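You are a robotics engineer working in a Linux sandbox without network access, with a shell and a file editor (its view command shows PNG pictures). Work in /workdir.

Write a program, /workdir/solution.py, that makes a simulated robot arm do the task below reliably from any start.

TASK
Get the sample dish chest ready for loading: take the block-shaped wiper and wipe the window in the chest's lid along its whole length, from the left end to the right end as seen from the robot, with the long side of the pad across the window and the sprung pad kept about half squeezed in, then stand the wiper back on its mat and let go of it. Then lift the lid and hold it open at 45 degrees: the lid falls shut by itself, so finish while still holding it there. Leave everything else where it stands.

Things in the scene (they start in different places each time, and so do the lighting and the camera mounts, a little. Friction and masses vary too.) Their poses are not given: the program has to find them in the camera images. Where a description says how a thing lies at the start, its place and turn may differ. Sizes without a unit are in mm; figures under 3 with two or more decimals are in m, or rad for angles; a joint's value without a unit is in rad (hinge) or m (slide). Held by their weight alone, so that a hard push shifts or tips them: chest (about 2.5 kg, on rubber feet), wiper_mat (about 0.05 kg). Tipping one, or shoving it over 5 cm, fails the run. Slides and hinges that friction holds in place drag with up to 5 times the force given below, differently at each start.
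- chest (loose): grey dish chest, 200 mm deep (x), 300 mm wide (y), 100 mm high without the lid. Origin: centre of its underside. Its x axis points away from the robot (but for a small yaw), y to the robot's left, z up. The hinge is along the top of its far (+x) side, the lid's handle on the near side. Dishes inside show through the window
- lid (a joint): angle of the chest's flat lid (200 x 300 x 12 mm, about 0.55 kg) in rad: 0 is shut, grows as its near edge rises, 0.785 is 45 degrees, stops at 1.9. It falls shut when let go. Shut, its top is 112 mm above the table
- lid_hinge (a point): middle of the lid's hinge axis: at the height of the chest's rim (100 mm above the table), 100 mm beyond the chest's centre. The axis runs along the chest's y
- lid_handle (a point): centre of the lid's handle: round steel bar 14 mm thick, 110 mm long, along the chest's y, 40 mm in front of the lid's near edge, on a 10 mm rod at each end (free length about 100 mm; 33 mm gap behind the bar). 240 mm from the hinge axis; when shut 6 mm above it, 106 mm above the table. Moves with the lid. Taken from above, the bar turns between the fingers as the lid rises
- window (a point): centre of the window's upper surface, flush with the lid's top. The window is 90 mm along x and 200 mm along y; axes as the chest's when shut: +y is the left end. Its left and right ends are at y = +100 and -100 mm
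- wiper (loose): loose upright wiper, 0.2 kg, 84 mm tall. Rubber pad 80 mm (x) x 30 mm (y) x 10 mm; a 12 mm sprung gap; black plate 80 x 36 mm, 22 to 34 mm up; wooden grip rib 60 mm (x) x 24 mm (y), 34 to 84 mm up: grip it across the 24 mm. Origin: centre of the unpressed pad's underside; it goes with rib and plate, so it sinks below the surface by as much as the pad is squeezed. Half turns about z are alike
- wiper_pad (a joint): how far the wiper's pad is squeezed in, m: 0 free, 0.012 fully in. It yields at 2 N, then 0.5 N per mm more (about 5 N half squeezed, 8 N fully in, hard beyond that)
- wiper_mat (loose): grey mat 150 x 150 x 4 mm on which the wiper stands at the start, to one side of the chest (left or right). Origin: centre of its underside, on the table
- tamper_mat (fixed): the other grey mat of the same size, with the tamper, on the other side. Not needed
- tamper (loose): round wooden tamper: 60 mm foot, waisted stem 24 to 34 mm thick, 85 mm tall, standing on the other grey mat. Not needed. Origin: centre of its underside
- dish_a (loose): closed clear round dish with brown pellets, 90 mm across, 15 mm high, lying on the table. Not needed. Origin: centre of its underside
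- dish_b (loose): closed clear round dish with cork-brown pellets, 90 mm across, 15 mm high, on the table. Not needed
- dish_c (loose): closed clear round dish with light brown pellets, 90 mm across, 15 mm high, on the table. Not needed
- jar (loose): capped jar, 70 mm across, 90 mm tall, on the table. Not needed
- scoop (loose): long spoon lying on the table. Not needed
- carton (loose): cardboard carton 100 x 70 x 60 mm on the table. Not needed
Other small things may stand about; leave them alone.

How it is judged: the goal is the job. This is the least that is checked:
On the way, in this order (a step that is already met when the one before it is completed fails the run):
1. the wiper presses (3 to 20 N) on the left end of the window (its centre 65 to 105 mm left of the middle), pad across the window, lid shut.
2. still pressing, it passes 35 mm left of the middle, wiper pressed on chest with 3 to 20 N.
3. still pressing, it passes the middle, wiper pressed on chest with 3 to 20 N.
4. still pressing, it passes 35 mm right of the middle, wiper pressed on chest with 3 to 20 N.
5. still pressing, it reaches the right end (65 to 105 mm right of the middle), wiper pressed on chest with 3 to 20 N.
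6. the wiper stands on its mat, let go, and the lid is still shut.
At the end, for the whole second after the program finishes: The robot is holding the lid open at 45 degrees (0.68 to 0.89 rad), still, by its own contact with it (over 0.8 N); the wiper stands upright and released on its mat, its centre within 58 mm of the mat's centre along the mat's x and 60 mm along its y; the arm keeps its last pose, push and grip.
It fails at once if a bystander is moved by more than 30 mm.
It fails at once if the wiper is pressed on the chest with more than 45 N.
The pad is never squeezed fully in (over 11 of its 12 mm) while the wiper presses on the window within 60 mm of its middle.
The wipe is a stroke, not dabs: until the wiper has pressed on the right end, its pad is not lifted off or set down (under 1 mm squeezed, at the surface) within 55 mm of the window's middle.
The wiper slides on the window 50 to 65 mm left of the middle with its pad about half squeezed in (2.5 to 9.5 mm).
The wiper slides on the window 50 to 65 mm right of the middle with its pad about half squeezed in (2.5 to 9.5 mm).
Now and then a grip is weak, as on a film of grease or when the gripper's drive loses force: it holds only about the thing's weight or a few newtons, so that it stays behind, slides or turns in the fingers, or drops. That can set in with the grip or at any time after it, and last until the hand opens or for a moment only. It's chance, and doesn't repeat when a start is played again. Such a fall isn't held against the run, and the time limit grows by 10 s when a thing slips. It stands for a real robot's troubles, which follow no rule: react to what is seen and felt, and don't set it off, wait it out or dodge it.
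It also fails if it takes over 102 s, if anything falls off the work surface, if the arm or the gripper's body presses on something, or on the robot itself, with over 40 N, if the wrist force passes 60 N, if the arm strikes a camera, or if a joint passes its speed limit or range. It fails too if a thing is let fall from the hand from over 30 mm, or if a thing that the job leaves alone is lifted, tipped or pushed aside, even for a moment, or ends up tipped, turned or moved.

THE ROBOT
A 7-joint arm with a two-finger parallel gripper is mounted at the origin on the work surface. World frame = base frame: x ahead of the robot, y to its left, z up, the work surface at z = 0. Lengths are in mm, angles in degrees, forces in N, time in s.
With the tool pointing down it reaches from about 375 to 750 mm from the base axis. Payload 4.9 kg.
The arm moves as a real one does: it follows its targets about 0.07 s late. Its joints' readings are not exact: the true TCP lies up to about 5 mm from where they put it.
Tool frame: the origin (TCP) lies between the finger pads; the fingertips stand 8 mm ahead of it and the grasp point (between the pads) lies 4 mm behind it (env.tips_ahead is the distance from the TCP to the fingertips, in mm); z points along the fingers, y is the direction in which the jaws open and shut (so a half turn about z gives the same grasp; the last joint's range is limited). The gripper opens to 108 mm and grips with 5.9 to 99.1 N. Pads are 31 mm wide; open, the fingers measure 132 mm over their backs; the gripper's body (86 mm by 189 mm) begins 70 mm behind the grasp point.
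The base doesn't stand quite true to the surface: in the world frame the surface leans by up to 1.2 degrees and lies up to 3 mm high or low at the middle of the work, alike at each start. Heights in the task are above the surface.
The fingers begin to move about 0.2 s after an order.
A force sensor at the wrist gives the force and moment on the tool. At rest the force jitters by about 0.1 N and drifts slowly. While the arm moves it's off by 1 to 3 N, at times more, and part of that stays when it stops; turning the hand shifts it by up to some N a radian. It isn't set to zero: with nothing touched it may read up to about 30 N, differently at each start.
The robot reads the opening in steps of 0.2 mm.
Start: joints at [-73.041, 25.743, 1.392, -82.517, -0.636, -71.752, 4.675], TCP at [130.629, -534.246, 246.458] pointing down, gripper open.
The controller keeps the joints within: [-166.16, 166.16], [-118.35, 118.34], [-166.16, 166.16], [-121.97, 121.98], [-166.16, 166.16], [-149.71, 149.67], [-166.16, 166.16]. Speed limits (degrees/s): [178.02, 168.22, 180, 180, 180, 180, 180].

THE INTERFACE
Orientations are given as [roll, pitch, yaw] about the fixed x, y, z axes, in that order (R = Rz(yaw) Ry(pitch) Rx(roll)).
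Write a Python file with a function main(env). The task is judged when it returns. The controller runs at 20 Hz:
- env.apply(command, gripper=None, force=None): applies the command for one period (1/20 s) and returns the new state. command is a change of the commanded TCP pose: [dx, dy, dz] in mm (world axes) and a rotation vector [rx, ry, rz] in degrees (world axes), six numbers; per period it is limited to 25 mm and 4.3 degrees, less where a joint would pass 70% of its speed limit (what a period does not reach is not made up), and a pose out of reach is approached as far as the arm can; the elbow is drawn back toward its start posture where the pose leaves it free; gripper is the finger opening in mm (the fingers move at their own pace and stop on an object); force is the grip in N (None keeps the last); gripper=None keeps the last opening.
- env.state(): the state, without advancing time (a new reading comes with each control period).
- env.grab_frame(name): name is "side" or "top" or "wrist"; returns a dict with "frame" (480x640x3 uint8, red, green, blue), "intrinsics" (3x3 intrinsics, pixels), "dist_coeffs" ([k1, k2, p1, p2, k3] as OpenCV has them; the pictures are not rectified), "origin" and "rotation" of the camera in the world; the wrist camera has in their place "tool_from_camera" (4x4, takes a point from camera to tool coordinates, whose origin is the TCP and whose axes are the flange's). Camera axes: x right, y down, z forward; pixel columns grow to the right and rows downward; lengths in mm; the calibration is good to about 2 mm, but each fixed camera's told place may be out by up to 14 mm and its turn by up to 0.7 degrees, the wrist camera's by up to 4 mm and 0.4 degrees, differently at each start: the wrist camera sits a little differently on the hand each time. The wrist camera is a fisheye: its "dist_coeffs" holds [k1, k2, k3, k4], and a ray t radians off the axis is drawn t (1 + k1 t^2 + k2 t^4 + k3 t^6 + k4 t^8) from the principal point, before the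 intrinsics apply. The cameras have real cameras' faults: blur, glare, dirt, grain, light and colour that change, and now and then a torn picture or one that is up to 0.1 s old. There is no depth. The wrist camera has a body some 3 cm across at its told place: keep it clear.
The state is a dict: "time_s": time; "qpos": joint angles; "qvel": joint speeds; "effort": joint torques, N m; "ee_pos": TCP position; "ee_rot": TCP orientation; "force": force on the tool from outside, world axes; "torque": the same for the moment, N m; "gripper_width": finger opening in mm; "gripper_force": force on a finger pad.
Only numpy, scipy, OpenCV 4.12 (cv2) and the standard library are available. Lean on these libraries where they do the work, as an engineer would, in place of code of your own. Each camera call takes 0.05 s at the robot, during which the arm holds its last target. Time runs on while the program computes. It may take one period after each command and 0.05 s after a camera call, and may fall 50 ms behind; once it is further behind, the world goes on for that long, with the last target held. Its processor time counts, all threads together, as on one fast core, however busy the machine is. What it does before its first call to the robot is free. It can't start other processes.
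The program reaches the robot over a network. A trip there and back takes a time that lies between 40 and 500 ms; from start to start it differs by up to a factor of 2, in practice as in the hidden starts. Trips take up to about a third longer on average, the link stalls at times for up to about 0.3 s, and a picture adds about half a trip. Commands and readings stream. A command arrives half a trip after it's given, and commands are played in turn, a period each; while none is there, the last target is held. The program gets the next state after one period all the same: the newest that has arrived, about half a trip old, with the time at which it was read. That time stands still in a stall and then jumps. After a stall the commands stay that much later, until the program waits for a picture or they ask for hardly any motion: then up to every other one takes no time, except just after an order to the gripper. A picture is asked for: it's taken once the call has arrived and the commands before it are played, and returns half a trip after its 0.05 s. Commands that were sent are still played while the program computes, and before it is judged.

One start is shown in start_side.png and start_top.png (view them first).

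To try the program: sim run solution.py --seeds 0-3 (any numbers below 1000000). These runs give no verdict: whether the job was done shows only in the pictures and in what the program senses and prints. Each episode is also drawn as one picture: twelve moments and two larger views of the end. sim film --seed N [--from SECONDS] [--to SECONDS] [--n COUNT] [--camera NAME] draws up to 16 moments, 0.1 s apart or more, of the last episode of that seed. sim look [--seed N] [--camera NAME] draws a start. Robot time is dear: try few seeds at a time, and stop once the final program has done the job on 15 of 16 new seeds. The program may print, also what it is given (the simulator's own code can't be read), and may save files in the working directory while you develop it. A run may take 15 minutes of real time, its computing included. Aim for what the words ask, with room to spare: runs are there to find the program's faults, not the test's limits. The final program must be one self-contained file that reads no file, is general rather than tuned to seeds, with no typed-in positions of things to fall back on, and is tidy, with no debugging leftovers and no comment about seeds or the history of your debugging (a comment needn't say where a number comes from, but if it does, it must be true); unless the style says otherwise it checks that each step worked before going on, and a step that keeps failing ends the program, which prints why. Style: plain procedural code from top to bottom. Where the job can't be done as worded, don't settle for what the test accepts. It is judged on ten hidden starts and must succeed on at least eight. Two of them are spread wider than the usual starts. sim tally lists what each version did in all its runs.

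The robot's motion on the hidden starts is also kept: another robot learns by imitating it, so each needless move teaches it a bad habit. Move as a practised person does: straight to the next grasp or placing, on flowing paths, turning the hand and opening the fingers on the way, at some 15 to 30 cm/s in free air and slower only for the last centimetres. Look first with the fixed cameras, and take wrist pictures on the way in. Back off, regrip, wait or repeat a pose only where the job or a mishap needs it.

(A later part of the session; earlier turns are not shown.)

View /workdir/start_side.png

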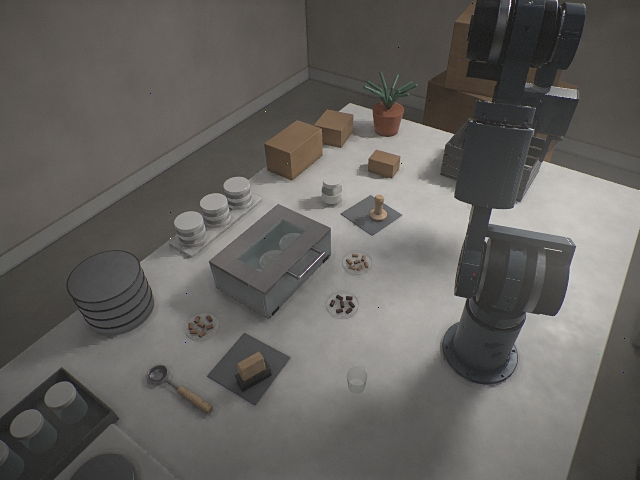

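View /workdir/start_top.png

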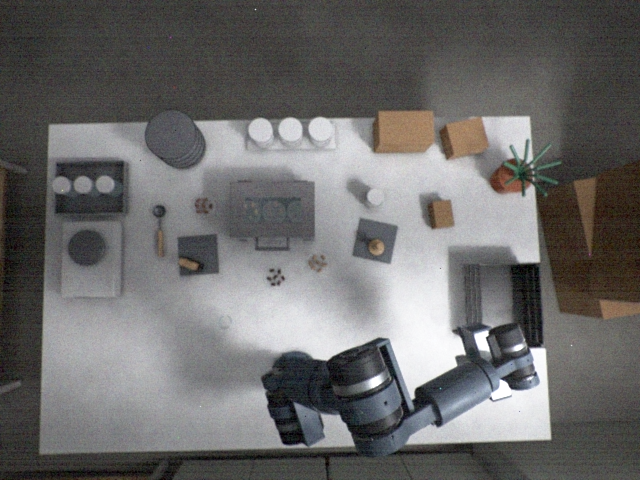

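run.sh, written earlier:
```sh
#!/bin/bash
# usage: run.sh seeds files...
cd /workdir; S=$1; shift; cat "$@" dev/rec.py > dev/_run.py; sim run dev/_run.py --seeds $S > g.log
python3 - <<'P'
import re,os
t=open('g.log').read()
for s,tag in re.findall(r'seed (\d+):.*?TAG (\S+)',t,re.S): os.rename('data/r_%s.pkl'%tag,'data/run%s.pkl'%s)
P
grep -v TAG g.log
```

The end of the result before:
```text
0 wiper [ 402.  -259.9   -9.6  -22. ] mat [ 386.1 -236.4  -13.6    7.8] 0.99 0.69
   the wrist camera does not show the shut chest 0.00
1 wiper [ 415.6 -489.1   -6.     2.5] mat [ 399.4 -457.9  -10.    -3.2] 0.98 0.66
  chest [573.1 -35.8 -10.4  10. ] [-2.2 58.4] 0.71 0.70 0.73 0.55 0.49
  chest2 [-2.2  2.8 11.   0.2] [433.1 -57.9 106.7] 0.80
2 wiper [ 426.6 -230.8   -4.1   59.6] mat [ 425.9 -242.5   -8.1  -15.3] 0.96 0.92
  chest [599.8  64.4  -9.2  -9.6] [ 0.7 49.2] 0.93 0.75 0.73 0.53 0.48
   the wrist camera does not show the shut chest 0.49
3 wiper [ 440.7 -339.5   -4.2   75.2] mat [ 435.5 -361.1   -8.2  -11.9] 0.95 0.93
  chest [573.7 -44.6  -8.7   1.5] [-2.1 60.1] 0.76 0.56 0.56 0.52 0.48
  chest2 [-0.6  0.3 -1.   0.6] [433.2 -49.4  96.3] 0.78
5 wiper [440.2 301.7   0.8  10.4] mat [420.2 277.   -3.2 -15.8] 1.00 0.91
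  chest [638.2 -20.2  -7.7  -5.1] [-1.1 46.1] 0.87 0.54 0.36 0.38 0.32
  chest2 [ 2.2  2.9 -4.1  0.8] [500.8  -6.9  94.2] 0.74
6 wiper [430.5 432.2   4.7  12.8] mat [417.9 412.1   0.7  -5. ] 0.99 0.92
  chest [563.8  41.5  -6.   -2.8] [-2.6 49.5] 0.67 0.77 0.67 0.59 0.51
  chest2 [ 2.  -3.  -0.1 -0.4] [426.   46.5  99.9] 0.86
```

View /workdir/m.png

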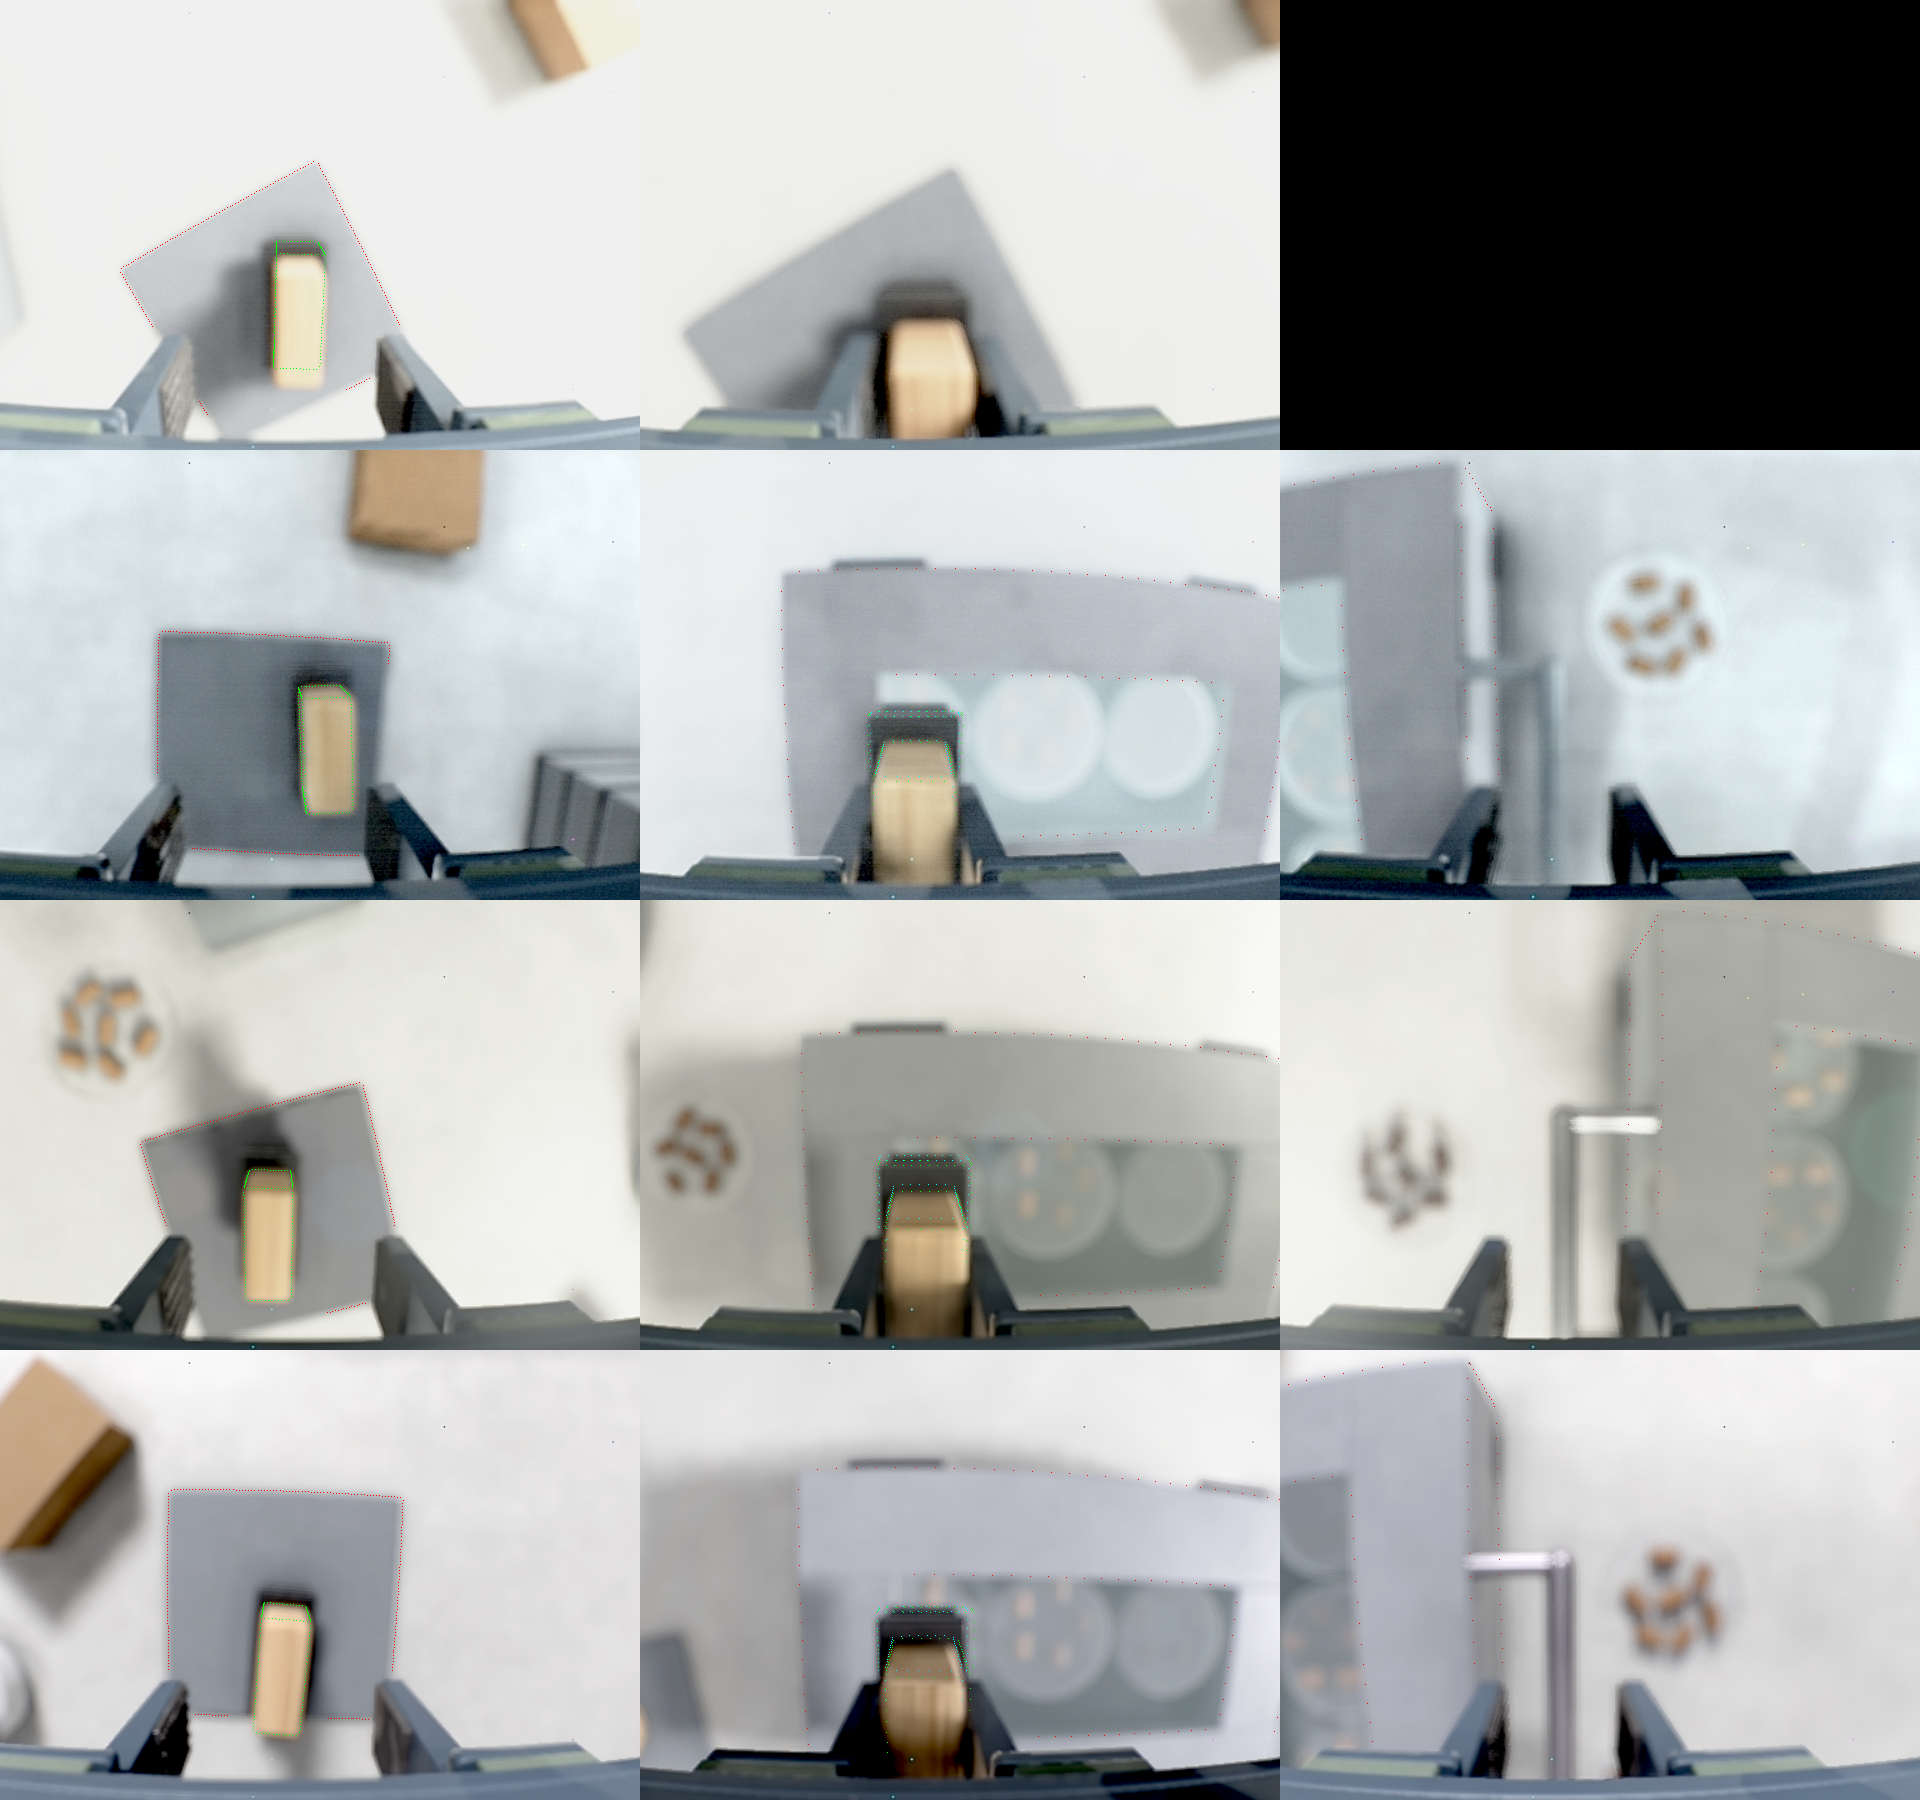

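```bash
cd /workdir; python3 - <<'E'
s=open('solution.py').read()
def rep(a,b):
    global s
    assert s.count(a)==1,a
    s=s.replace(a,b)
def between(a,b,new):
    global s
    i=s.index(a); j=s.index(b,i); s=s[:i]+new+s[j:]
rep('MAT = ((-75','LID = ((-100, -150, LID_TOP), (100, 150, LID_TOP))\nBAR = ((-147, -60, 106), (-133, 60, 106))\nMAT = ((-75')
rep('GRIP_HEIGHT = 47.0','GRIP_HEIGHT = 46.0')
rep('def edge_points','''def wood_map(view):
    image = cv2.GaussianBlur(view["image"], (0, 0), 1.0)
    return np.clip((image[..., 0] - image[..., 2]) / (image.mean(axis=2) + 0.6), 0, 1)


def edge_points''')
rep('''# ---------------------------------------------------------------- the arm
''','''def fit_rib(view, wiper, spread, searches):
    """Refine the wiper's pose from the outline of its wooden rib."""
    points = corners(RIB)
    outline = points[cv2.convexHull(np.float32(project(view, transform(wiper, points))), returnPoints=False)[:, 0]]
    wood = dict(view, image=np.dstack([wood_map(view)] * 3))
    return fit_edges(wood, wiper, list(zip(outline, np.roll(outline, 1, axis=0))), [], spread, searches)


# ---------------------------------------------------------------- the arm
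''')
rep('fit_edges(view, found, box_edges(RIB), [RIB], [4, 4, 0, 0, 0, 5], [10, 4, 3])','fit_rib(view, found, [6, 6, 0, 0, 0, 6], [16, 6, 4])')
between('def locate_in_hand','# ---------------------------------------------------------------- the steps','''def locate_in_hand(arm, view):
    """Where the middle of the held wiper's underside is: (along the rib, below the TCP)."""
    hand = hand_pose(arm)
    _, wiper = fit_rib(view, hand @ pose(GRIP_HEIGHT * UP) @ POINTING_DOWN, [1, 1, 20, 0, 0, 0], [20, 8, 4])
    return (np.linalg.inv(hand) @ wiper)[[0, 2], 3]


def locate_handle(arm, chest):
    """The chest's pose as it best fits the handle below the hand and the lid next to it."""
    for _ in range(TRIES):
        share, found = fit_edges(wrist_view(arm), chest, box_edges(LID, WINDOW, BAR), [],
                                 [4, 4, 0, 0, 0, 0.3], [14, 5, 3])
        if share > 0.4:
            return found
    raise RuntimeError("the wrist camera does not show the handle of the shut lid")


''')
open('solution.py','w').write(s)
E
python3 dev/replay.py 0,1,2,3,5,6; python3 - <<'E'
import sys; sys.path.insert(0,'dev')
from plot import *
np.set_printoptions(precision=1,suppress=True,linewidth=200)
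for s in (1,2,3,5,6):
    d,L=load(s); i=np.argmax(d['gripper_width']<16); print(s,d['cmd'][i],d['ee_pos'][i-2],d['ee_pos'][i+5],d['force'][i+5]-d['force'][i-3])
E
```

View /workdir/m.png

```text
0 wiper [ 390.  -258.4   -9.6  -21.5] mat [ 386.1 -236.4  -13.6    7.8] 0.99 0.91
   the wrist camera does not show the shut chest 0.00
1 wiper [ 415.4 -490.    -6.     0.2] mat [ 399.4 -457.9  -10.    -3.2] 0.98 0.71
  chest [573.1 -35.8 -10.4  10. ] [ 1.3 44.6] 0.71 0.93
  chest2 [ 1.4 -0.3  0.   0.1] [436.7 -60.7  95.6] 0.58
   the wrist camera does not show the wiper 0.96 0.44
3 wiper [ 440.1 -340.9   -4.2   75.9] mat [ 435.5 -361.1   -8.2  -11.9] 0.95 0.51
  chest [573.7 -44.6  -8.7   1.5] [-0.7 38.8] 0.76 0.96
  chest2 [0.2 0.1 0.  0.2] [434.  -48.5  97.3] 0.84
5 wiper [441.3 301.9   0.8   9.6] mat [420.2 277.   -3.2 -15.8] 1.00 0.74
  chest [638.2 -20.2  -7.7  -5.1] [-3.5 46.2] 0.87 0.98
  chest2 [0.4 1.7 0.  0. ] [499.2  -6.2  98.3] 0.68
6 wiper [430.8 432.7   4.7  12.6] mat [417.9 412.1   0.7  -5. ] 0.99 0.62
  chest [563.8  41.5  -6.   -2.8] [-0.5 45. ] 0.67 0.99
  chest2 [ 1.7 -3.1  0.  -0.1] [425.6  45.7 100. ] 0.72
1 [433.1 -57.9  96.7] [433.2 -57.9  97.2] [435.  -57.8  97.4] [ 5.8  1.2 -2.8]
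2 [466.4  89.3  86.1] [466.4  89.   86.5] [464.2  89.3  86.8] [-8.8  1.7  3.2]
3 [433.2 -49.4  86.3] [433.4 -49.4  86.9] [434.2 -49.4  86.9] [ 4.2  1.1 -1.8]
5 [498.4  -7.4  91. ] [498.2  -7.5  91.3] [498.9  -7.7  91.9] [ 1.4 -0.2 -2.2]
6 [425.8  45.7  89. ] [425.6  45.5  89.2] [425.1  45.5  89.6] [-6.1  0.7  3.9]
```

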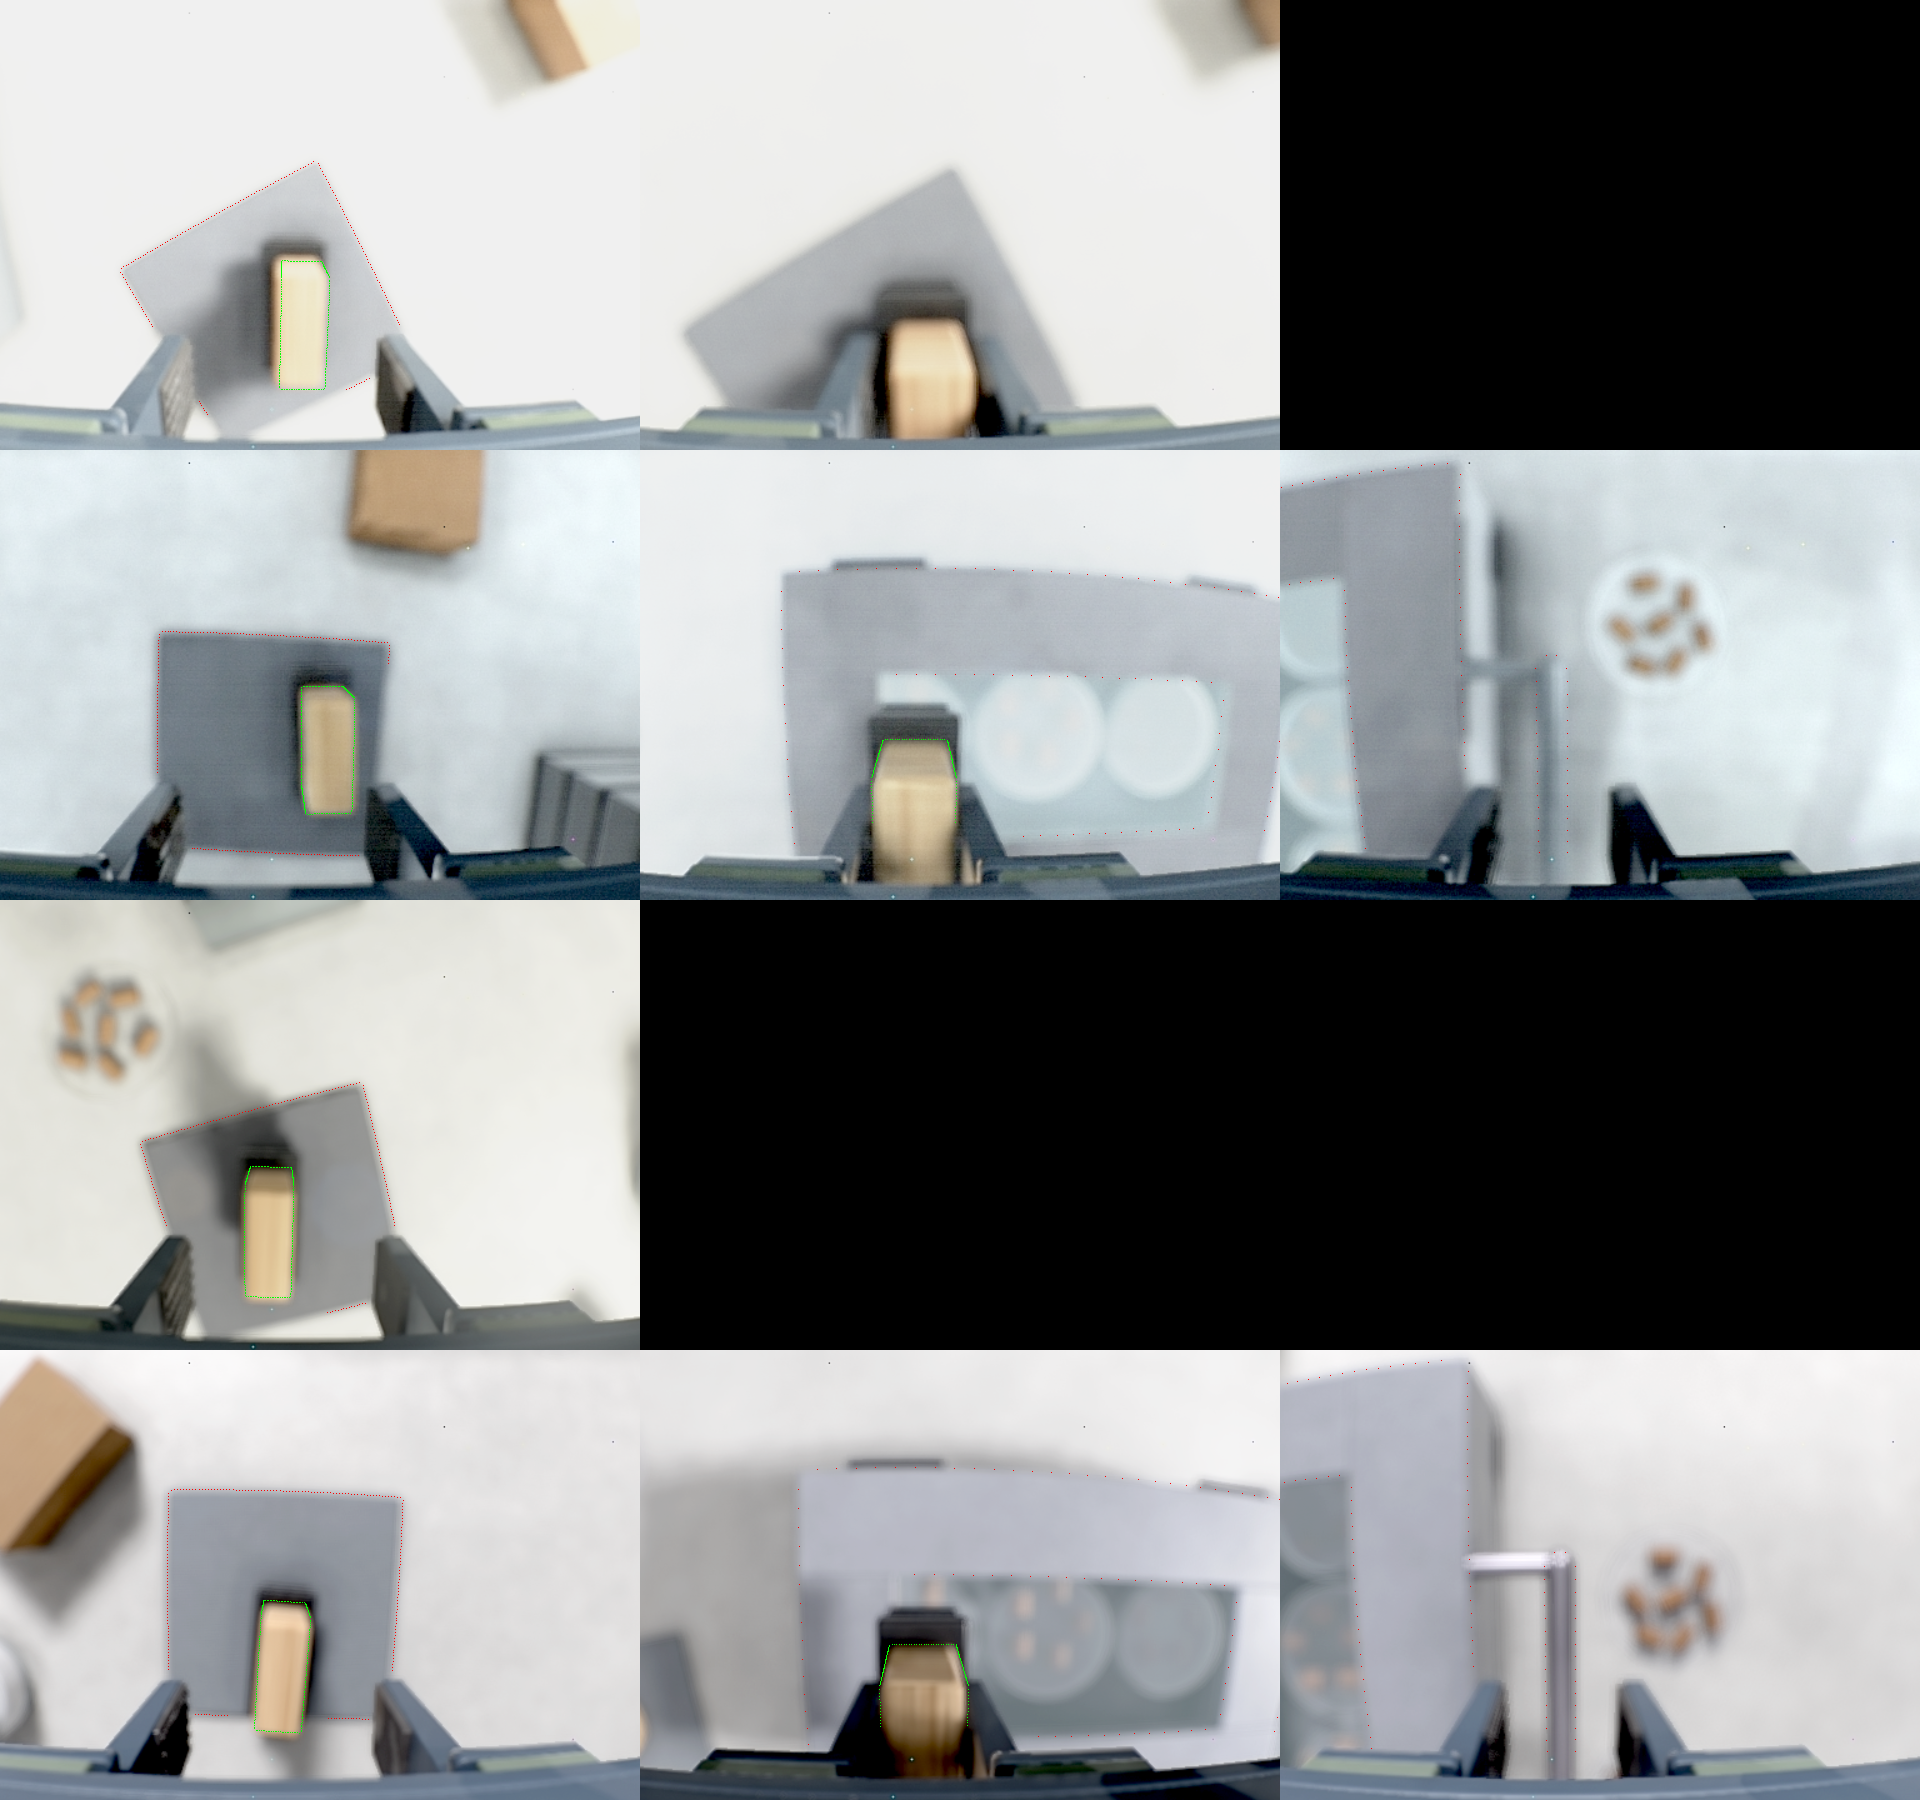

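```bash
cd /workdir; python3 - <<'E'
s=open('solution.py').read()
def rep(a,b):
    global s
    assert s.count(a)==1,a
    s=s.replace(a,b)
def between(a,b,new):
    global s
    i=s.index(a); j=s.index(b,i); s=s[:i]+new+s[j:]
rep('''    return {"image": image, "camera": camera, "blockers": list(blockers), "lens": cv2.fisheye if fisheye else cv2,
''','''    return {"image": image, "smooth": cv2.GaussianBlur(np.sqrt(image + np.float32(0.1)), (0, 0), 1.2),
            "camera": camera, "blockers": list(blockers), "lens": cv2.fisheye if fisheye else cv2,
''')
rep('''    image = cv2.GaussianBlur(np.sqrt(view["image"] + np.float32(0.05)), (0, 0), 1.2)
''','')
rep('nearest_edges(image, pixels, across, search)\n        change','nearest_edges(view["smooth"], pixels, across, search)\n        change')
rep('f_scale=max(0.7, search / 8)','f_scale=max(1, search / 8)')
between('def wood_map','def edge_points','''def wood_map(view):
    """How much redder than blue each pixel is."""
    return cv2.GaussianBlur(view["image"][..., 0] - view["image"][..., 2], (0, 0), 1.5)


''')
rep('dict(view, image=np.dstack','dict(view, smooth=np.dstack')
rep('RIB_WIDTH, BAR_WIDTH = 24.0, 14.0','RIB_MIDDLE = np.mean(RIB, axis=0)\nRIB_LENGTH, RIB_WIDTH, BAR_WIDTH = 60.0, 24.0, 14.0')
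rep('def rings(','''def inside(points, T, box, margin=0.0):
    local = transform(np.linalg.inv(T), points)
    return np.all((local > np.subtract(box[0], margin)) & (local < np.add(box[1], margin)), axis=-1)


def rings(''')
between('def holds','def path','''def holds(arm, width):
    return arm["state"]["gripper_width"] > width - 4


def holds_firmly(arm, width):
    return abs(arm["state"]["gripper_width"] - width) < 4 and arm["state"]["gripper_force"] > GRIP / 2


''')
between('def move(','def lower_until_touch','''def move(arm, via, end, opening=None, carrying=None, **pace):
    """Follow a path. If a thing of width `carrying` leaves the fingers, brake and return False."""
    for target in path(arm["target"], via, end, **pace):
        stride = target[:3, 3] - arm["target"][:3, 3]
        step(arm, target, opening)
        if carrying and not holds(arm, carrying):
            for share in (0.8, 0.6, 0.4, 0.2):
                step(arm, pose(share * stride) @ arm["target"])
            return False
    return True


def open_to(arm, opening):
    for _ in range(60):
        step(arm, arm["target"], opening)
        if arm["state"]["gripper_width"] > opening - 3:
            return
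    raise RuntimeError("the fingers do not open")


def close_on(arm, width):
    """Grip a supported thing of that width, afresh if the grip feels weak; True once it is held firmly."""
    for _ in range(2):
        for _ in range(30):
            step(arm, arm["target"], 0)
            if holds_firmly(arm, width):
                return True
            if not holds(arm, width):
                return False
        open_to(arm, arm["state"]["gripper_width"] + 6)
    return False


''')
rep('''    state = arm["env"].apply(np.r_[shift, turn], gripper=opening, force=None if opening is None else GRIP)
''','''    if opening in (None, arm["opening"]):
        state = arm["env"].apply(np.r_[shift, turn])
    else:
        state = arm["env"].apply(np.r_[shift, turn], gripper=opening, force=GRIP)
        arm["opening"] = opening
''')
rep('''    arm["state"], arm["target"] = state, target
''','''    arm["state"], arm["target"] = state, target
    if holds(arm, RIB_WIDTH):
        arm["last_held"] = state["ee_pos"]
''')
rep('''        arm["last_held"] = arm["state"]["ee_pos"]
    raise RuntimeError("the pad''','''    raise RuntimeError("the pad''')
rep('"stale": 0}','"stale": 0, "opening": None}')
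between('def locate_wiper','def locate_chest','''def locate_wiper(arm, wiper, mat):
    """Exact poses of the wiper and its mat below the hand. The mat's size in the picture gives their height."""
    for _ in range(TRIES):
        view = wrist_view(arm)
        guesses = [wiper @ pose(angles=[0, 0, yaw]) for yaw in range(-36, 37, 6)]
        _, found = match_shape(view, WIPER_PARTS, guesses, 60)
        around = dict(view, blockers=[*view["blockers"], (found, [((-46, -24, 0), (46, 24, 86))])])
        mat_share, fitted = fit_edges(around, pose((found - wiper)[:3, 3]) @ mat, box_edges(MAT), [],
                                      [10, 10, 5, 0, 0, 4], [26, 8, 3])
        found[2, 3] = fitted[2, 3] + MAT_TOP
        rib_share, found = fit_rib(view, found, [6, 6, 0, 0, 0, 6], [16, 6, 4])
        if min(mat_share, rib_share) > 0.55:
            return found, fitted
    raise RuntimeError("the wrist camera does not show the wiper on its mat")


''')
rep('''# ---------------------------------------------------------------- the steps''','''def surface_under(scene, point):
    """Height of the lid, the mat or the table below a point."""
    for name, box in (("chest", LID), ("mat", MAT)):
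        if inside(point, scene[name], box, [0, 0, np.inf]):
            return scene[name][2, 3] + box[1][2]
    return (scene["chest"][2, 3] + scene["mat"][2, 3]) / 2


def wooden_spots(view, scene):
    """Points on the lid, mat or table at which the wrist picture shows something of wood, with their rays."""
    wood = np.uint8(wood_map(view) > 0.12 * (view["image"].mean(axis=2) + 0.5))
    _, _, stats, centres = cv2.connectedComponentsWithStats(cv2.morphologyEx(wood, cv2.MORPH_OPEN, np.ones((13, 13))))
    eye = view["camera"][:3, 3]
    for centre in centres[1:][stats[1:, cv2.CC_STAT_AREA] > 500]:
        ray = view["camera"][:3, :3] @ [*cv2.fisheye.undistortPoints(centre[None, None], view["K"], view["D"])[0, 0], 1]
        ray /= ray[2]
        level = surface_under(scene, eye + ray * (LID_TOP + 30 - eye[2]))
        if level < LID_TOP / 2:
            level = min(surface_under(scene, eye + ray * (30 - eye[2])), scene["mat"][2, 3] + MAT_TOP)
        yield eye + ray * (level - eye[2]), ray


def find_loose_wiper(view, scene, near):
    """Pose of the wiper, upright, on its side or on its end, somewhere near a point; None if it is not seen."""
    best = (0.4, None)
    grey = view["image"].mean(axis=2)
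    for spot, ray in wooden_spots(view, scene):
        if np.linalg.norm((spot - near)[:2]) > 250:
            continue
        for angles, rib_height in (((0, 0, 0), RIB_MIDDLE[2]), ((90, 0, 0), 17), ((0, 90, 0), 40)):
            guesses = [pose(spot + ray * rib_height, np.add(angles, [0, 0, yaw])) @ pose(-RIB_MIDDLE)
                       for yaw in range(0, 360, 10)]
            score, wiper = match_shape(view, WIPER_PARTS, guesses, 20)
            share, wiper = fit_rib(view, wiper, [4, 4, 4, 3, 3, 3] if any(angles) else [6, 6, 0, 0, 0, 6], [10, 4])
            samples = [RIB_MIDDLE, *corners(((-36, -15, 26), (36, 15, 32)))]
            shades = cv2.remap(grey, np.float32(project(view, transform(wiper, samples)))[None], None, cv2.INTER_LINEAR)[0]
            plate_is_black = np.percentile(shades[1:], 30) < 0.55 * shades[0]
            if plate_is_black and score * (1 + share) / 2 > best[0]:
                best = (score * (1 + share) / 2, wiper)
    return best[1]


# ---------------------------------------------------------------- the steps''')
rep('''    per_mm, half = 0.6, 42
''','''    per_mm, half = 0.6, 44
''')
rep('transform(guesses[0], 42 * UP)','transform(guesses[0], 50 * UP)')
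between('def take_wiper','def main','''def look_down_at(point, height, yaw):
    """Hand pose with the wrist camera about over a point, as far as the arm's inner reach allows."""
    hand = hand_down([*point[:2], height], yaw) @ pose([-45, 0, 0])
    hand[:2, 3] *= max(1, 385 / np.linalg.norm(hand[:2, 3]))
    return hand


def carrying_height(scene):
    return scene["chest"][2, 3] + LID_TOP + GRIP_HEIGHT + 42


def go_to_wiper(arm, scene):
    """Come to stand over the wiper and find it exactly."""
    rough = scene["wiper"]
    travel(arm, look_down_at(rough[:3, 3], 150, grasp_yaw(arm, rough, yaw_of(scene["chest"]))), 70)
    wiper, mat = locate_wiper(arm, rough, scene["mat"])
    # The top camera's error is much the same for the chest as for the mat.
    scene.update(wiper=wiper, mat=mat, chest=pose((mat - scene["mat"])[:3, 3]) @ scene["chest"])


def take_wiper(arm, scene):
    """Grip the upright wiper by its rib; True if it is held."""
    foot = scene["wiper"][:3, 3]
    grasp = hand_down(foot + GRIP_HEIGHT * UP, grasp_yaw(arm, scene["wiper"], yaw_of(scene["chest"])))
    via = [foot + max(120, 0.75 * (arm["target"][2, 3] - foot[2])) * UP, foot + 85 * UP]
    for target in path(arm["target"], via, grasp, speed=150, straight=(0, 55)):
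        # Narrowing beside the rib keeps the fingers from closing on the wider plate below it.
        step(arm, target, 46 if target[2, 3] > foot[2] + 100 else 29)
    return close_on(arm, RIB_WIDTH)


def over_window(scene, left, height, offset=0.0):
    """Hand pose that has the pad, held `offset` along its rib, across the window and `left` of its middle."""
    return hand_down([*transform(scene["chest"], [-offset, left, 0])[:2], height], yaw_of(scene["chest"]))


def wipe_window(arm, scene):
    """Carry the wiper to the window's left end and draw it to the right end; True if it got there."""
    here, clear = arm["target"][:3, 3], carrying_height(scene)
    via = [here + 35 * UP, [*here[:2], clear + 20]]
    if not move(arm, via, over_window(scene, STROKE_END, clear), carrying=RIB_WIDTH, straight=(50, 0)):
        return False
    scene["chest"], view = locate_chest(arm, scene["chest"])
    offset, hang = locate_in_hand(arm, view)
    proper = scene["chest"][2, 3] + LID_TOP + GRIP_HEIGHT
    expected = proper + max(hang - GRIP_HEIGHT, 0)
    move(arm, [], over_window(scene, STROKE_END, min(expected + 25, clear), offset), end_speed=APPROACH_SPEED)
    touch, hanging = lower_until_touch(arm, expected, SQUEEZE)
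    if touch is None or touch > proper + 12:  # lost, or slid so far in the fingers that it needs a new grip
        return False
    left, height, speed = STROKE_END, touch - SQUEEZE, 0.0
    dwell(arm, 3)
    for _ in range(int(15 / PERIOD)):
        if left <= -STROKE_END or not holds(arm, RIB_WIDTH):
            return holds(arm, RIB_WIDTH)
        # The touch sets the height; the force, which is rough in motion, only corrects clear errors.
        excess = felt(arm, 5)[2] - hanging - PAD_PRELOAD - PAD_RATE * SQUEEZE
        if not arm["stale"]:
            height += np.clip(beyond(excess, 0.7), -2, 2) / PAD_RATE * 1.5 * PERIOD
        wanted = min(WIPE_SPEED * np.clip(2.5 - abs(excess), 0.1, 1), np.sqrt(ACCELERATION * (left + STROKE_END)))
        speed += np.clip(wanted - speed, -ACCELERATION * PERIOD, ACCELERATION * PERIOD / 3)
        left = max(left - speed * PERIOD, -STROKE_END)
        step(arm, over_window(scene, left, height, offset))
    raise RuntimeError("the pad could not be kept half squeezed on the window")


def put_wiper_back(arm, scene):
    """Stand the held wiper in the middle of its mat and let go; True if it is seen to stand there."""
    if not close_on(arm, RIB_WIDTH):
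        return False
    here, spot = arm["target"][:3, 3], scene["mat"][:3, 3] + MAT_TOP * UP
    clear = carrying_height(scene) + 15
    above = hand_down(spot + (GRIP_HEIGHT + 40) * UP, yaw_of(scene["chest"]))
    via = [here + 35 * UP, [*here[:2], clear], [*(0.3 * here + 0.7 * spot)[:2], clear], [*spot[:2], clear - 15]]
    if not move(arm, via, above, carrying=RIB_WIDTH, end_speed=APPROACH_SPEED, straight=(50, 50)):
        return False
    if lower_until_touch(arm, spot[2] + GRIP_HEIGHT, 3)[0] is None:
        return False
    open_to(arm, 44)
    standing = pose(spot, [0, 0, yaw_of(above)])
    for _ in range(2):
        share, wiper = fit_rib(wrist_view(arm, settle=0), standing, [4, 4, 4, 0, 0, 2], [16, 6, 4])
        if share > 0.5 and inside(wiper[:3, 3], standing, ((-12, -5, -12), (12, 5, 12))):
            return True
    return False


def search_for_wiper(arm, scene):
    """After a mishap: let go, and look for the wiper round the place where it was last between the fingers."""
    near = arm["last_held"]
    open_to(arm, max(50, min(arm["state"]["gripper_width"] + 10, 90)))
    yaw = np.clip(yaw_of(arm["target"]), bearing_of(arm["target"]) - 130, bearing_of(arm["target"]) + 130)
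    height = max(surface_under(scene, near) + 145, 190)
    for extra in (0, 60, 120):
        back = transform(arm["target"], -np.clip(height - arm["target"][2, 3], 0, 100) * UP)
        move(arm, [back], look_down_at(near, height + extra, yaw) @ pose([-extra / 2, 0, 0]), 90, straight=(40, 0))
        wiper = find_loose_wiper(wrist_view(arm), scene, near)
        if wiper is not None:
            return wiper
    raise RuntimeError("the wiper was lost and cannot be found")


def clear_of_chest(scene, hand, opening):
    """Whether the fingers and the gripper's body keep off the chest at that hand pose."""
    points = [(x, y, -74) for x in np.linspace(-43, 43, 5) for y in np.linspace(-95, 95, 9)]
    points += list(corners(((-16, -opening / 2 - 12, -74), (16, opening / 2 + 12, 8))))
    return not inside(transform(hand, points), scene["chest"], CHEST, 3).any()


def stand_wiper_up(arm, scene):
    """Lay the fallen wiper on the lid, where the hand has room to lean, and turn it upright there."""
    wiper, chest = scene["wiper"], scene["chest"]
    width, height = (RIB_LENGTH, 23) if abs(wiper[2, 1]) > 0.7 else (RIB_WIDTH, 46)
    opening = width + 22
    rib = transform(wiper, RIB_MIDDLE)
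    rib[2] = surface_under(scene, rib) + height
    # It is laid down with its rib pointing to the right, so that its pad stays off the window.
    turn = (yaw_of(chest) - 90 - np.degrees(np.arctan2(wiper[1, 2], wiper[0, 2])) + 180) % 360 - 180
    sign = np.copysign(1, turn)
    laid = hand_down(transform(chest, [0, STROKE_END - 10, LID_TOP + height]), yaw_of(chest) + 90 * sign)
    for roll, pitch in sorted(itertools.product((0, 14, -14), (0, 15, -15, 30, -30, 45, -45)), key=np.linalg.norm):
        grasp = hand_down(rib, yaw_of(laid) - turn) @ pose(angles=[roll, pitch, 0])
        if clear_of_chest(scene, grasp, opening):
            break
    else:
        raise RuntimeError("the fallen wiper lies too near the chest to be gripped")
    move(arm, [transform(grasp, -120 * UP), transform(grasp, -40 * UP)], grasp, opening, speed=150, straight=(0, 70))
    if not close_on(arm, width):
        return
    via = [transform(grasp, -50 * UP), [*transform(grasp, -100 * UP)[:2], laid[2, 3] + 90], laid[:3, 3] + 90 * UP]
    if not move(arm, via, raised(laid, 3) @ pose(angles=[0, pitch, 0]), carrying=width, speed=200, straight=(60, 30)):
        return
    open_to(arm, opening)
    move(arm, [], laid @ pose(angles=[0, 45 * sign, 0]))
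    if not close_on(arm, width):
        return
    standing = laid @ pose(angles=[0, -45 * sign, 0])
    standing[:3, 3] = transform(chest, [0, STROKE_END, LID_TOP] + RIB_MIDDLE)
    if move(arm, [laid[:3, 3] + 80 * UP], raised(standing, 30), carrying=width, straight=(25, 0)):
        lower_until_touch(arm, standing[2, 3], 3, width)


def lift_lid(arm, scene):
    """Go to the handle, grip it from above and swing the lid up; True if it is then held at its angle."""
    here, chest = arm["target"][:3, 3], scene["chest"]
    across = np.copysign(90, bearing_of(chest) - yaw_of(chest) + yaw_of(arm["target"]) / 2)
    hover = hand_down(transform(chest, HANDLE + 55 * UP), yaw_of(chest) + across)
    via = [here + 40 * UP, [*here[:2], hover[2, 3] + 15]] if here[2] < LID_TOP else []
    move(arm, via, hover, 44, straight=(55, 0))
    chest = scene["chest"] = locate_handle(arm, chest)
    bar = transform(chest, HANDLE)
    grasp = hand_down(bar - 10 * UP, yaw_of(chest) + across)
    move(arm, [bar + 35 * UP, bar + 10 * UP], grasp, 34, speed=150, straight=(0, 30))
    unloaded = felt(arm, 15)
    if not close_on(arm, BAR_WIDTH):
        open_to(arm, 34)
        return False
    if not swing_lid(arm, chest, unloaded, 0, LID_ANGLE):
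        return False
    if not holds_firmly(arm, BAR_WIDTH):
        swing_lid(arm, chest, unloaded, LID_ANGLE, 1)
        open_to(arm, 34)
        return False
    spoke = transform(np.linalg.inv(chest), arm["state"]["ee_pos"] + bar - grasp[:3, 3]) - HINGE
    angle = np.degrees(np.arccos(spoke @ (HANDLE - HINGE) / np.linalg.norm(spoke) / np.linalg.norm(HANDLE - HINGE)))
    if abs(angle - LID_ANGLE) > 4:
        raise RuntimeError(f"the arm brought the lid to {angle:.0f} degrees")
    return True


def do_job(arm):
    arm["mount"] = find_camera_mount(arm)
    scene = dict(zip(("chest", "mat", "wiper"), survey(arm)))
    go_to_wiper(arm, scene)

    wiped = False
    for _ in range(TRIES + 2):
        if scene["wiper"][2, 2] < 0.7:
            stand_wiper_up(arm, scene)
        elif take_wiper(arm, scene):
            wiped = wiped or wipe_window(arm, scene)
            if wiped and put_wiper_back(arm, scene):
                break
        wiper = scene["wiper"] = search_for_wiper(arm, scene)
        if wiped and wiper[2, 2] > 0.7 and inside(wiper[:3, 3], scene["mat"], MAT, [-40, -40, 10]):
            break
    else:
        raise RuntimeError("the wiper could not be kept in the fingers")

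    for _ in range(TRIES):
        if lift_lid(arm, scene):
            return
    raise RuntimeError("the lid's handle could not be kept in the fingers")


''')
rep('def lift_lid(','''def swing_lid(arm, chest, unloaded, start, end):
    """Lead the held handle round the hinge between two angles and come to rest; False if it slips out."""
    def spoke(angle):
        return (chest @ pose(angles=[0, angle, 0]))[:3, :3] @ (HANDLE - HINGE)

    hand, give = arm["target"], np.zeros(2)
    for angle in start + (end - start) * np.r_[0.5 - 0.5 * np.cos(np.linspace(0, np.pi, 46)), np.ones(10)]:
        # The bar rolls on the pads as it turns: give way in the lid's plane so as not to drag the chest.
        plane = np.array([spoke(angle) / np.linalg.norm(spoke(angle)), chest[:3, 1]])
        if not arm["stale"]:
            give = np.clip(give + 0.5 * PERIOD * beyond(plane @ (felt(arm, 2) - unloaded), 1.5), -5, 5)
        step(arm, pose(spoke(angle) - spoke(start) + give @ plane) @ hand)
        if not holds(arm, BAR_WIDTH):
            return False
    return True


def lift_lid(''')
rep('def locate_chest(arm, chest, held=()):\n    """Exact pose of the shut chest below the hand,','def locate_chest(arm, chest):\n    """Exact pose of the shut chest below the hand that holds the wiper,')
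rep('(hand_pose(arm), held)','(hand_pose(arm), [((-45, -21, -40), (45, 21, 50))])')
rep('def wrist_view(arm):\n    dwell(arm, 3)','def wrist_view(arm, settle=3):\n    dwell(arm, settle)')
rep('def lower_until_touch(arm, expected, squeeze):','def lower_until_touch(arm, expected, squeeze, width=RIB_WIDTH):')
rep('''hung free), or None if the wiper
    was lost.''','''hung free), both None if the
    wiper was lost.''')
rep('''[], [], 0.0
    while holds(arm, RIB_WIDTH):''','''[], [], APPROACH_SPEED
    while holds(arm, width):''')
rep('''["force"][2])
    return None
''','''["force"][2])
    return None, None
''')
open('solution.py','w').write(s)
t=open('dev/replay.py').read().replace(",held=[((-45,-21,-40),(45,21,50))]","").replace("e.l=W[3]","e.l=W[-1]")
open('dev/replay.py','w').write(t)
t=open('dev/trace.py').read().replace("wiper_stands","locate_handle swing_lid close_on").replace("find_camera_mount survey ","").replace("_sc[:14]","_sc[-8:]")
open('dev/trace.py','w').write(t)
E
dev/run.sh 0,4,7-11 solution.py dev/trace.py | grep -v drawn
```

```text
seed 0: ran (10.68 s, 0.58 s of it while the program computed)
  peaks (forces smoothed over 0.04 s; joint_speed as a share of its limit): {'wrist_N': 3.03, 'joint_speed': 0.23}
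  printed:
    3.5 locate_wiper [[395.0, -258.3, -8.9, 0.0, 0.0, -21.9], [387.8, -236.2, -12.9, 0.0, 0.0, 7.3]] n0.95 t0.86 t0.69 t0.75 t0.48 t0.76 t0.99 t0.70
    Stopped: the wrist camera does not show the shut chest.
seed 4: ran (28.82 s, 0.56 s of it while the program computed)
  peaks (forces smoothed over 0.04 s; joint_speed as a share of its limit): {'wrist_N': 12.18, 'joint_speed': 0.44}
  printed:
    3.9 locate_wiper [[464.1, -388.7, -9.9, 0.0, 0.0, 63.1], [440.1, -375.8, -13.9, 0.0, 0.0, -11.2]] n0.95 t0.86 t0.72 t0.82 t0.59 t0.77 t0.99 t0.84
    10.6 locate_chest [[620.4, -38.0, -9.7, 0.0, 0.0, -10.0]] t0.81
    10.6 locate_in_hand [-0.4, 45.2] t0.94
    12.4 lower_until_touch [149.9, -3.97] 
    19.2 lower_until_touch [39.62, -4.0] 
    23.1 locate_handle [622.4, -39.8, -9.7, 0.0, 0.0, -10.2] t0.96 t0.74
    Done: window wiped, wiper on its mat, lid held open.
seed 7: ran (26.43 s, 0.57 s of it while the program computed)
  peaks (forces smoothed over 0.04 s; joint_speed as a share of its limit): {'wrist_N': 10.38, 'joint_speed': 0.24}
  printed:
    3.5 locate_wiper [[457.8, -403.8, -4.4, 0.0, 0.0, -67.9], [421.3, -427.9, -8.4, 0.0, 0.0, 11.0]] n0.96 t0.92 t0.55 t0.75 t0.34 t0.83 t1.00 t1.00
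    8.3 locate_chest [[588.9, -32.1, -10.1, 0.0, 0.0, -6.4]] t0.85
    8.3 locate_in_hand [-2.6, 47.7] t0.99
    10.0 lower_until_touch [153.51, -1.77] 
    16.9 lower_until_touch [47.21, -1.76] 
    20.9 locate_handle [590.6, -33.0, -10.1, 0.0, 0.0, -6.5] t0.93 t0.63
    Done: window wiped, wiper on its mat, lid held open.
seed 8: ran (27.46 s, 0.59 s of it while the program computed)
  peaks (forces smoothed over 0.04 s; joint_speed as a share of its limit): {'wrist_N': 9.56, 'joint_speed': 0.26}
  printed:
    5.3 locate_wiper [[440.3, 266.6, 2.1, 0.0, 0.0, 42.2], [462.0, 282.7, -1.9, 0.0, 0.0, -4.8]] n0.96 t0.81 t0.80 t0.96 t0.87 t0.80 t0.98 t0.90
    9.2 locate_chest [[601.6, 12.2, -9.7, 0.0, 0.0, 6.1]] t0.88
    9.2 locate_in_hand [-0.1, 46.7] t1.00
    10.8 lower_until_touch [155.41, 2.1] 
    18.1 lower_until_touch [48.9, 2.09] 
    21.9 locate_handle [602.0, 13.6, -9.7, 0.0, 0.0, 6.3] t0.95 t0.93
    Done: window wiped, wiper on its mat, lid held open.
seed 9: ran (28.5 s, 0.52 s of it while the program computed)
  peaks (forces smoothed over 0.04 s; joint_speed as a share of its limit): {'wrist_N': 9.94, 'joint_speed': 0.54}
  printed:
    5.8 locate_wiper [[380.9, 415.4, 5.3, 0.0, 0.0, -79.8], [396.5, 408.7, 1.3, 0.0, 0.0, 14.2]] n0.95 t0.83 t0.70 t0.94 t0.74 t0.84 t0.99 t0.94
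    10.1 locate_chest [[579.7, 22.4, -8.4, 0.0, 0.0, 5.8]] t0.76
    10.1 locate_in_hand [-3.2, 50.1] t0.97
    11.7 lower_until_touch [159.03, -5.76] 
    19.2 lower_until_touch [52.59, -5.71] 
    23.0 locate_handle [579.7, 22.7, -8.4, 0.0, 0.0, 5.9] t1.00 t0.68
    Done: window wiped, wiper on its mat, lid held open.
seed 10: ran (27.29 s, 0.53 s of it while the program computed)
  peaks (forces smoothed over 0.04 s; joint_speed as a share of its limit): {'wrist_N': 10.98, 'joint_speed': 0.32}
  printed:
    4.0 locate_wiper [[388.7, -248.6, -2.3, 0.0, 0.0, 75.0], [388.1, -239.1, -6.3, 0.0, 0.0, 11.4]] n0.96 t0.85 t0.58 t0.70 t0.33 t0.67 t1.00 t1.00
    9.2 locate_chest [[596.9, 43.7, -9.8, 0.0, 0.0, -8.5]] t0.92
    9.2 locate_in_hand [-2.3, 45.3] t0.98
    10.8 lower_until_touch [154.6, 2.77] 
    17.7 lower_until_touch [45.0, 3.08] 
    21.5 locate_handle [598.1, 41.3, -9.8, 0.0, 0.0, -8.6] t0.96 t0.72
    Done: window wiped, wiper on its mat, lid held open.
seed 11: ran (28.73 s, 0.52 s of it while the program computed)
  peaks (forces smoothed over 0.04 s; joint_speed as a share of its limit): {'wrist_N': 9.82, 'joint_speed': 0.36}
  printed:
    5.3 locate_wiper [[346.8, 247.0, -1.0, 0.0, 0.0, 61.9], [386.3, 257.5, -5.0, 0.0, 0.0, -12.9]] n0.73 t0.85 t0.71 t0.87 t0.64 t0.60 t0.97 t0.91
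    9.7 locate_chest [[557.6, -100.6, -9.1, 0.0, 0.0, -10.9]] t0.83
    9.7 locate_in_hand [-0.3, 45.1] t1.00
    11.6 lower_until_touch [151.41, -4.84] 
    19.2 lower_until_touch [45.82, -4.76] 
    23.1 locate_handle [558.7, -98.0, -9.1, 0.0, 0.0, -10.9] t0.98 t0.85
    Done: window wiped, wiper on its mat, lid held open.
7 run
```

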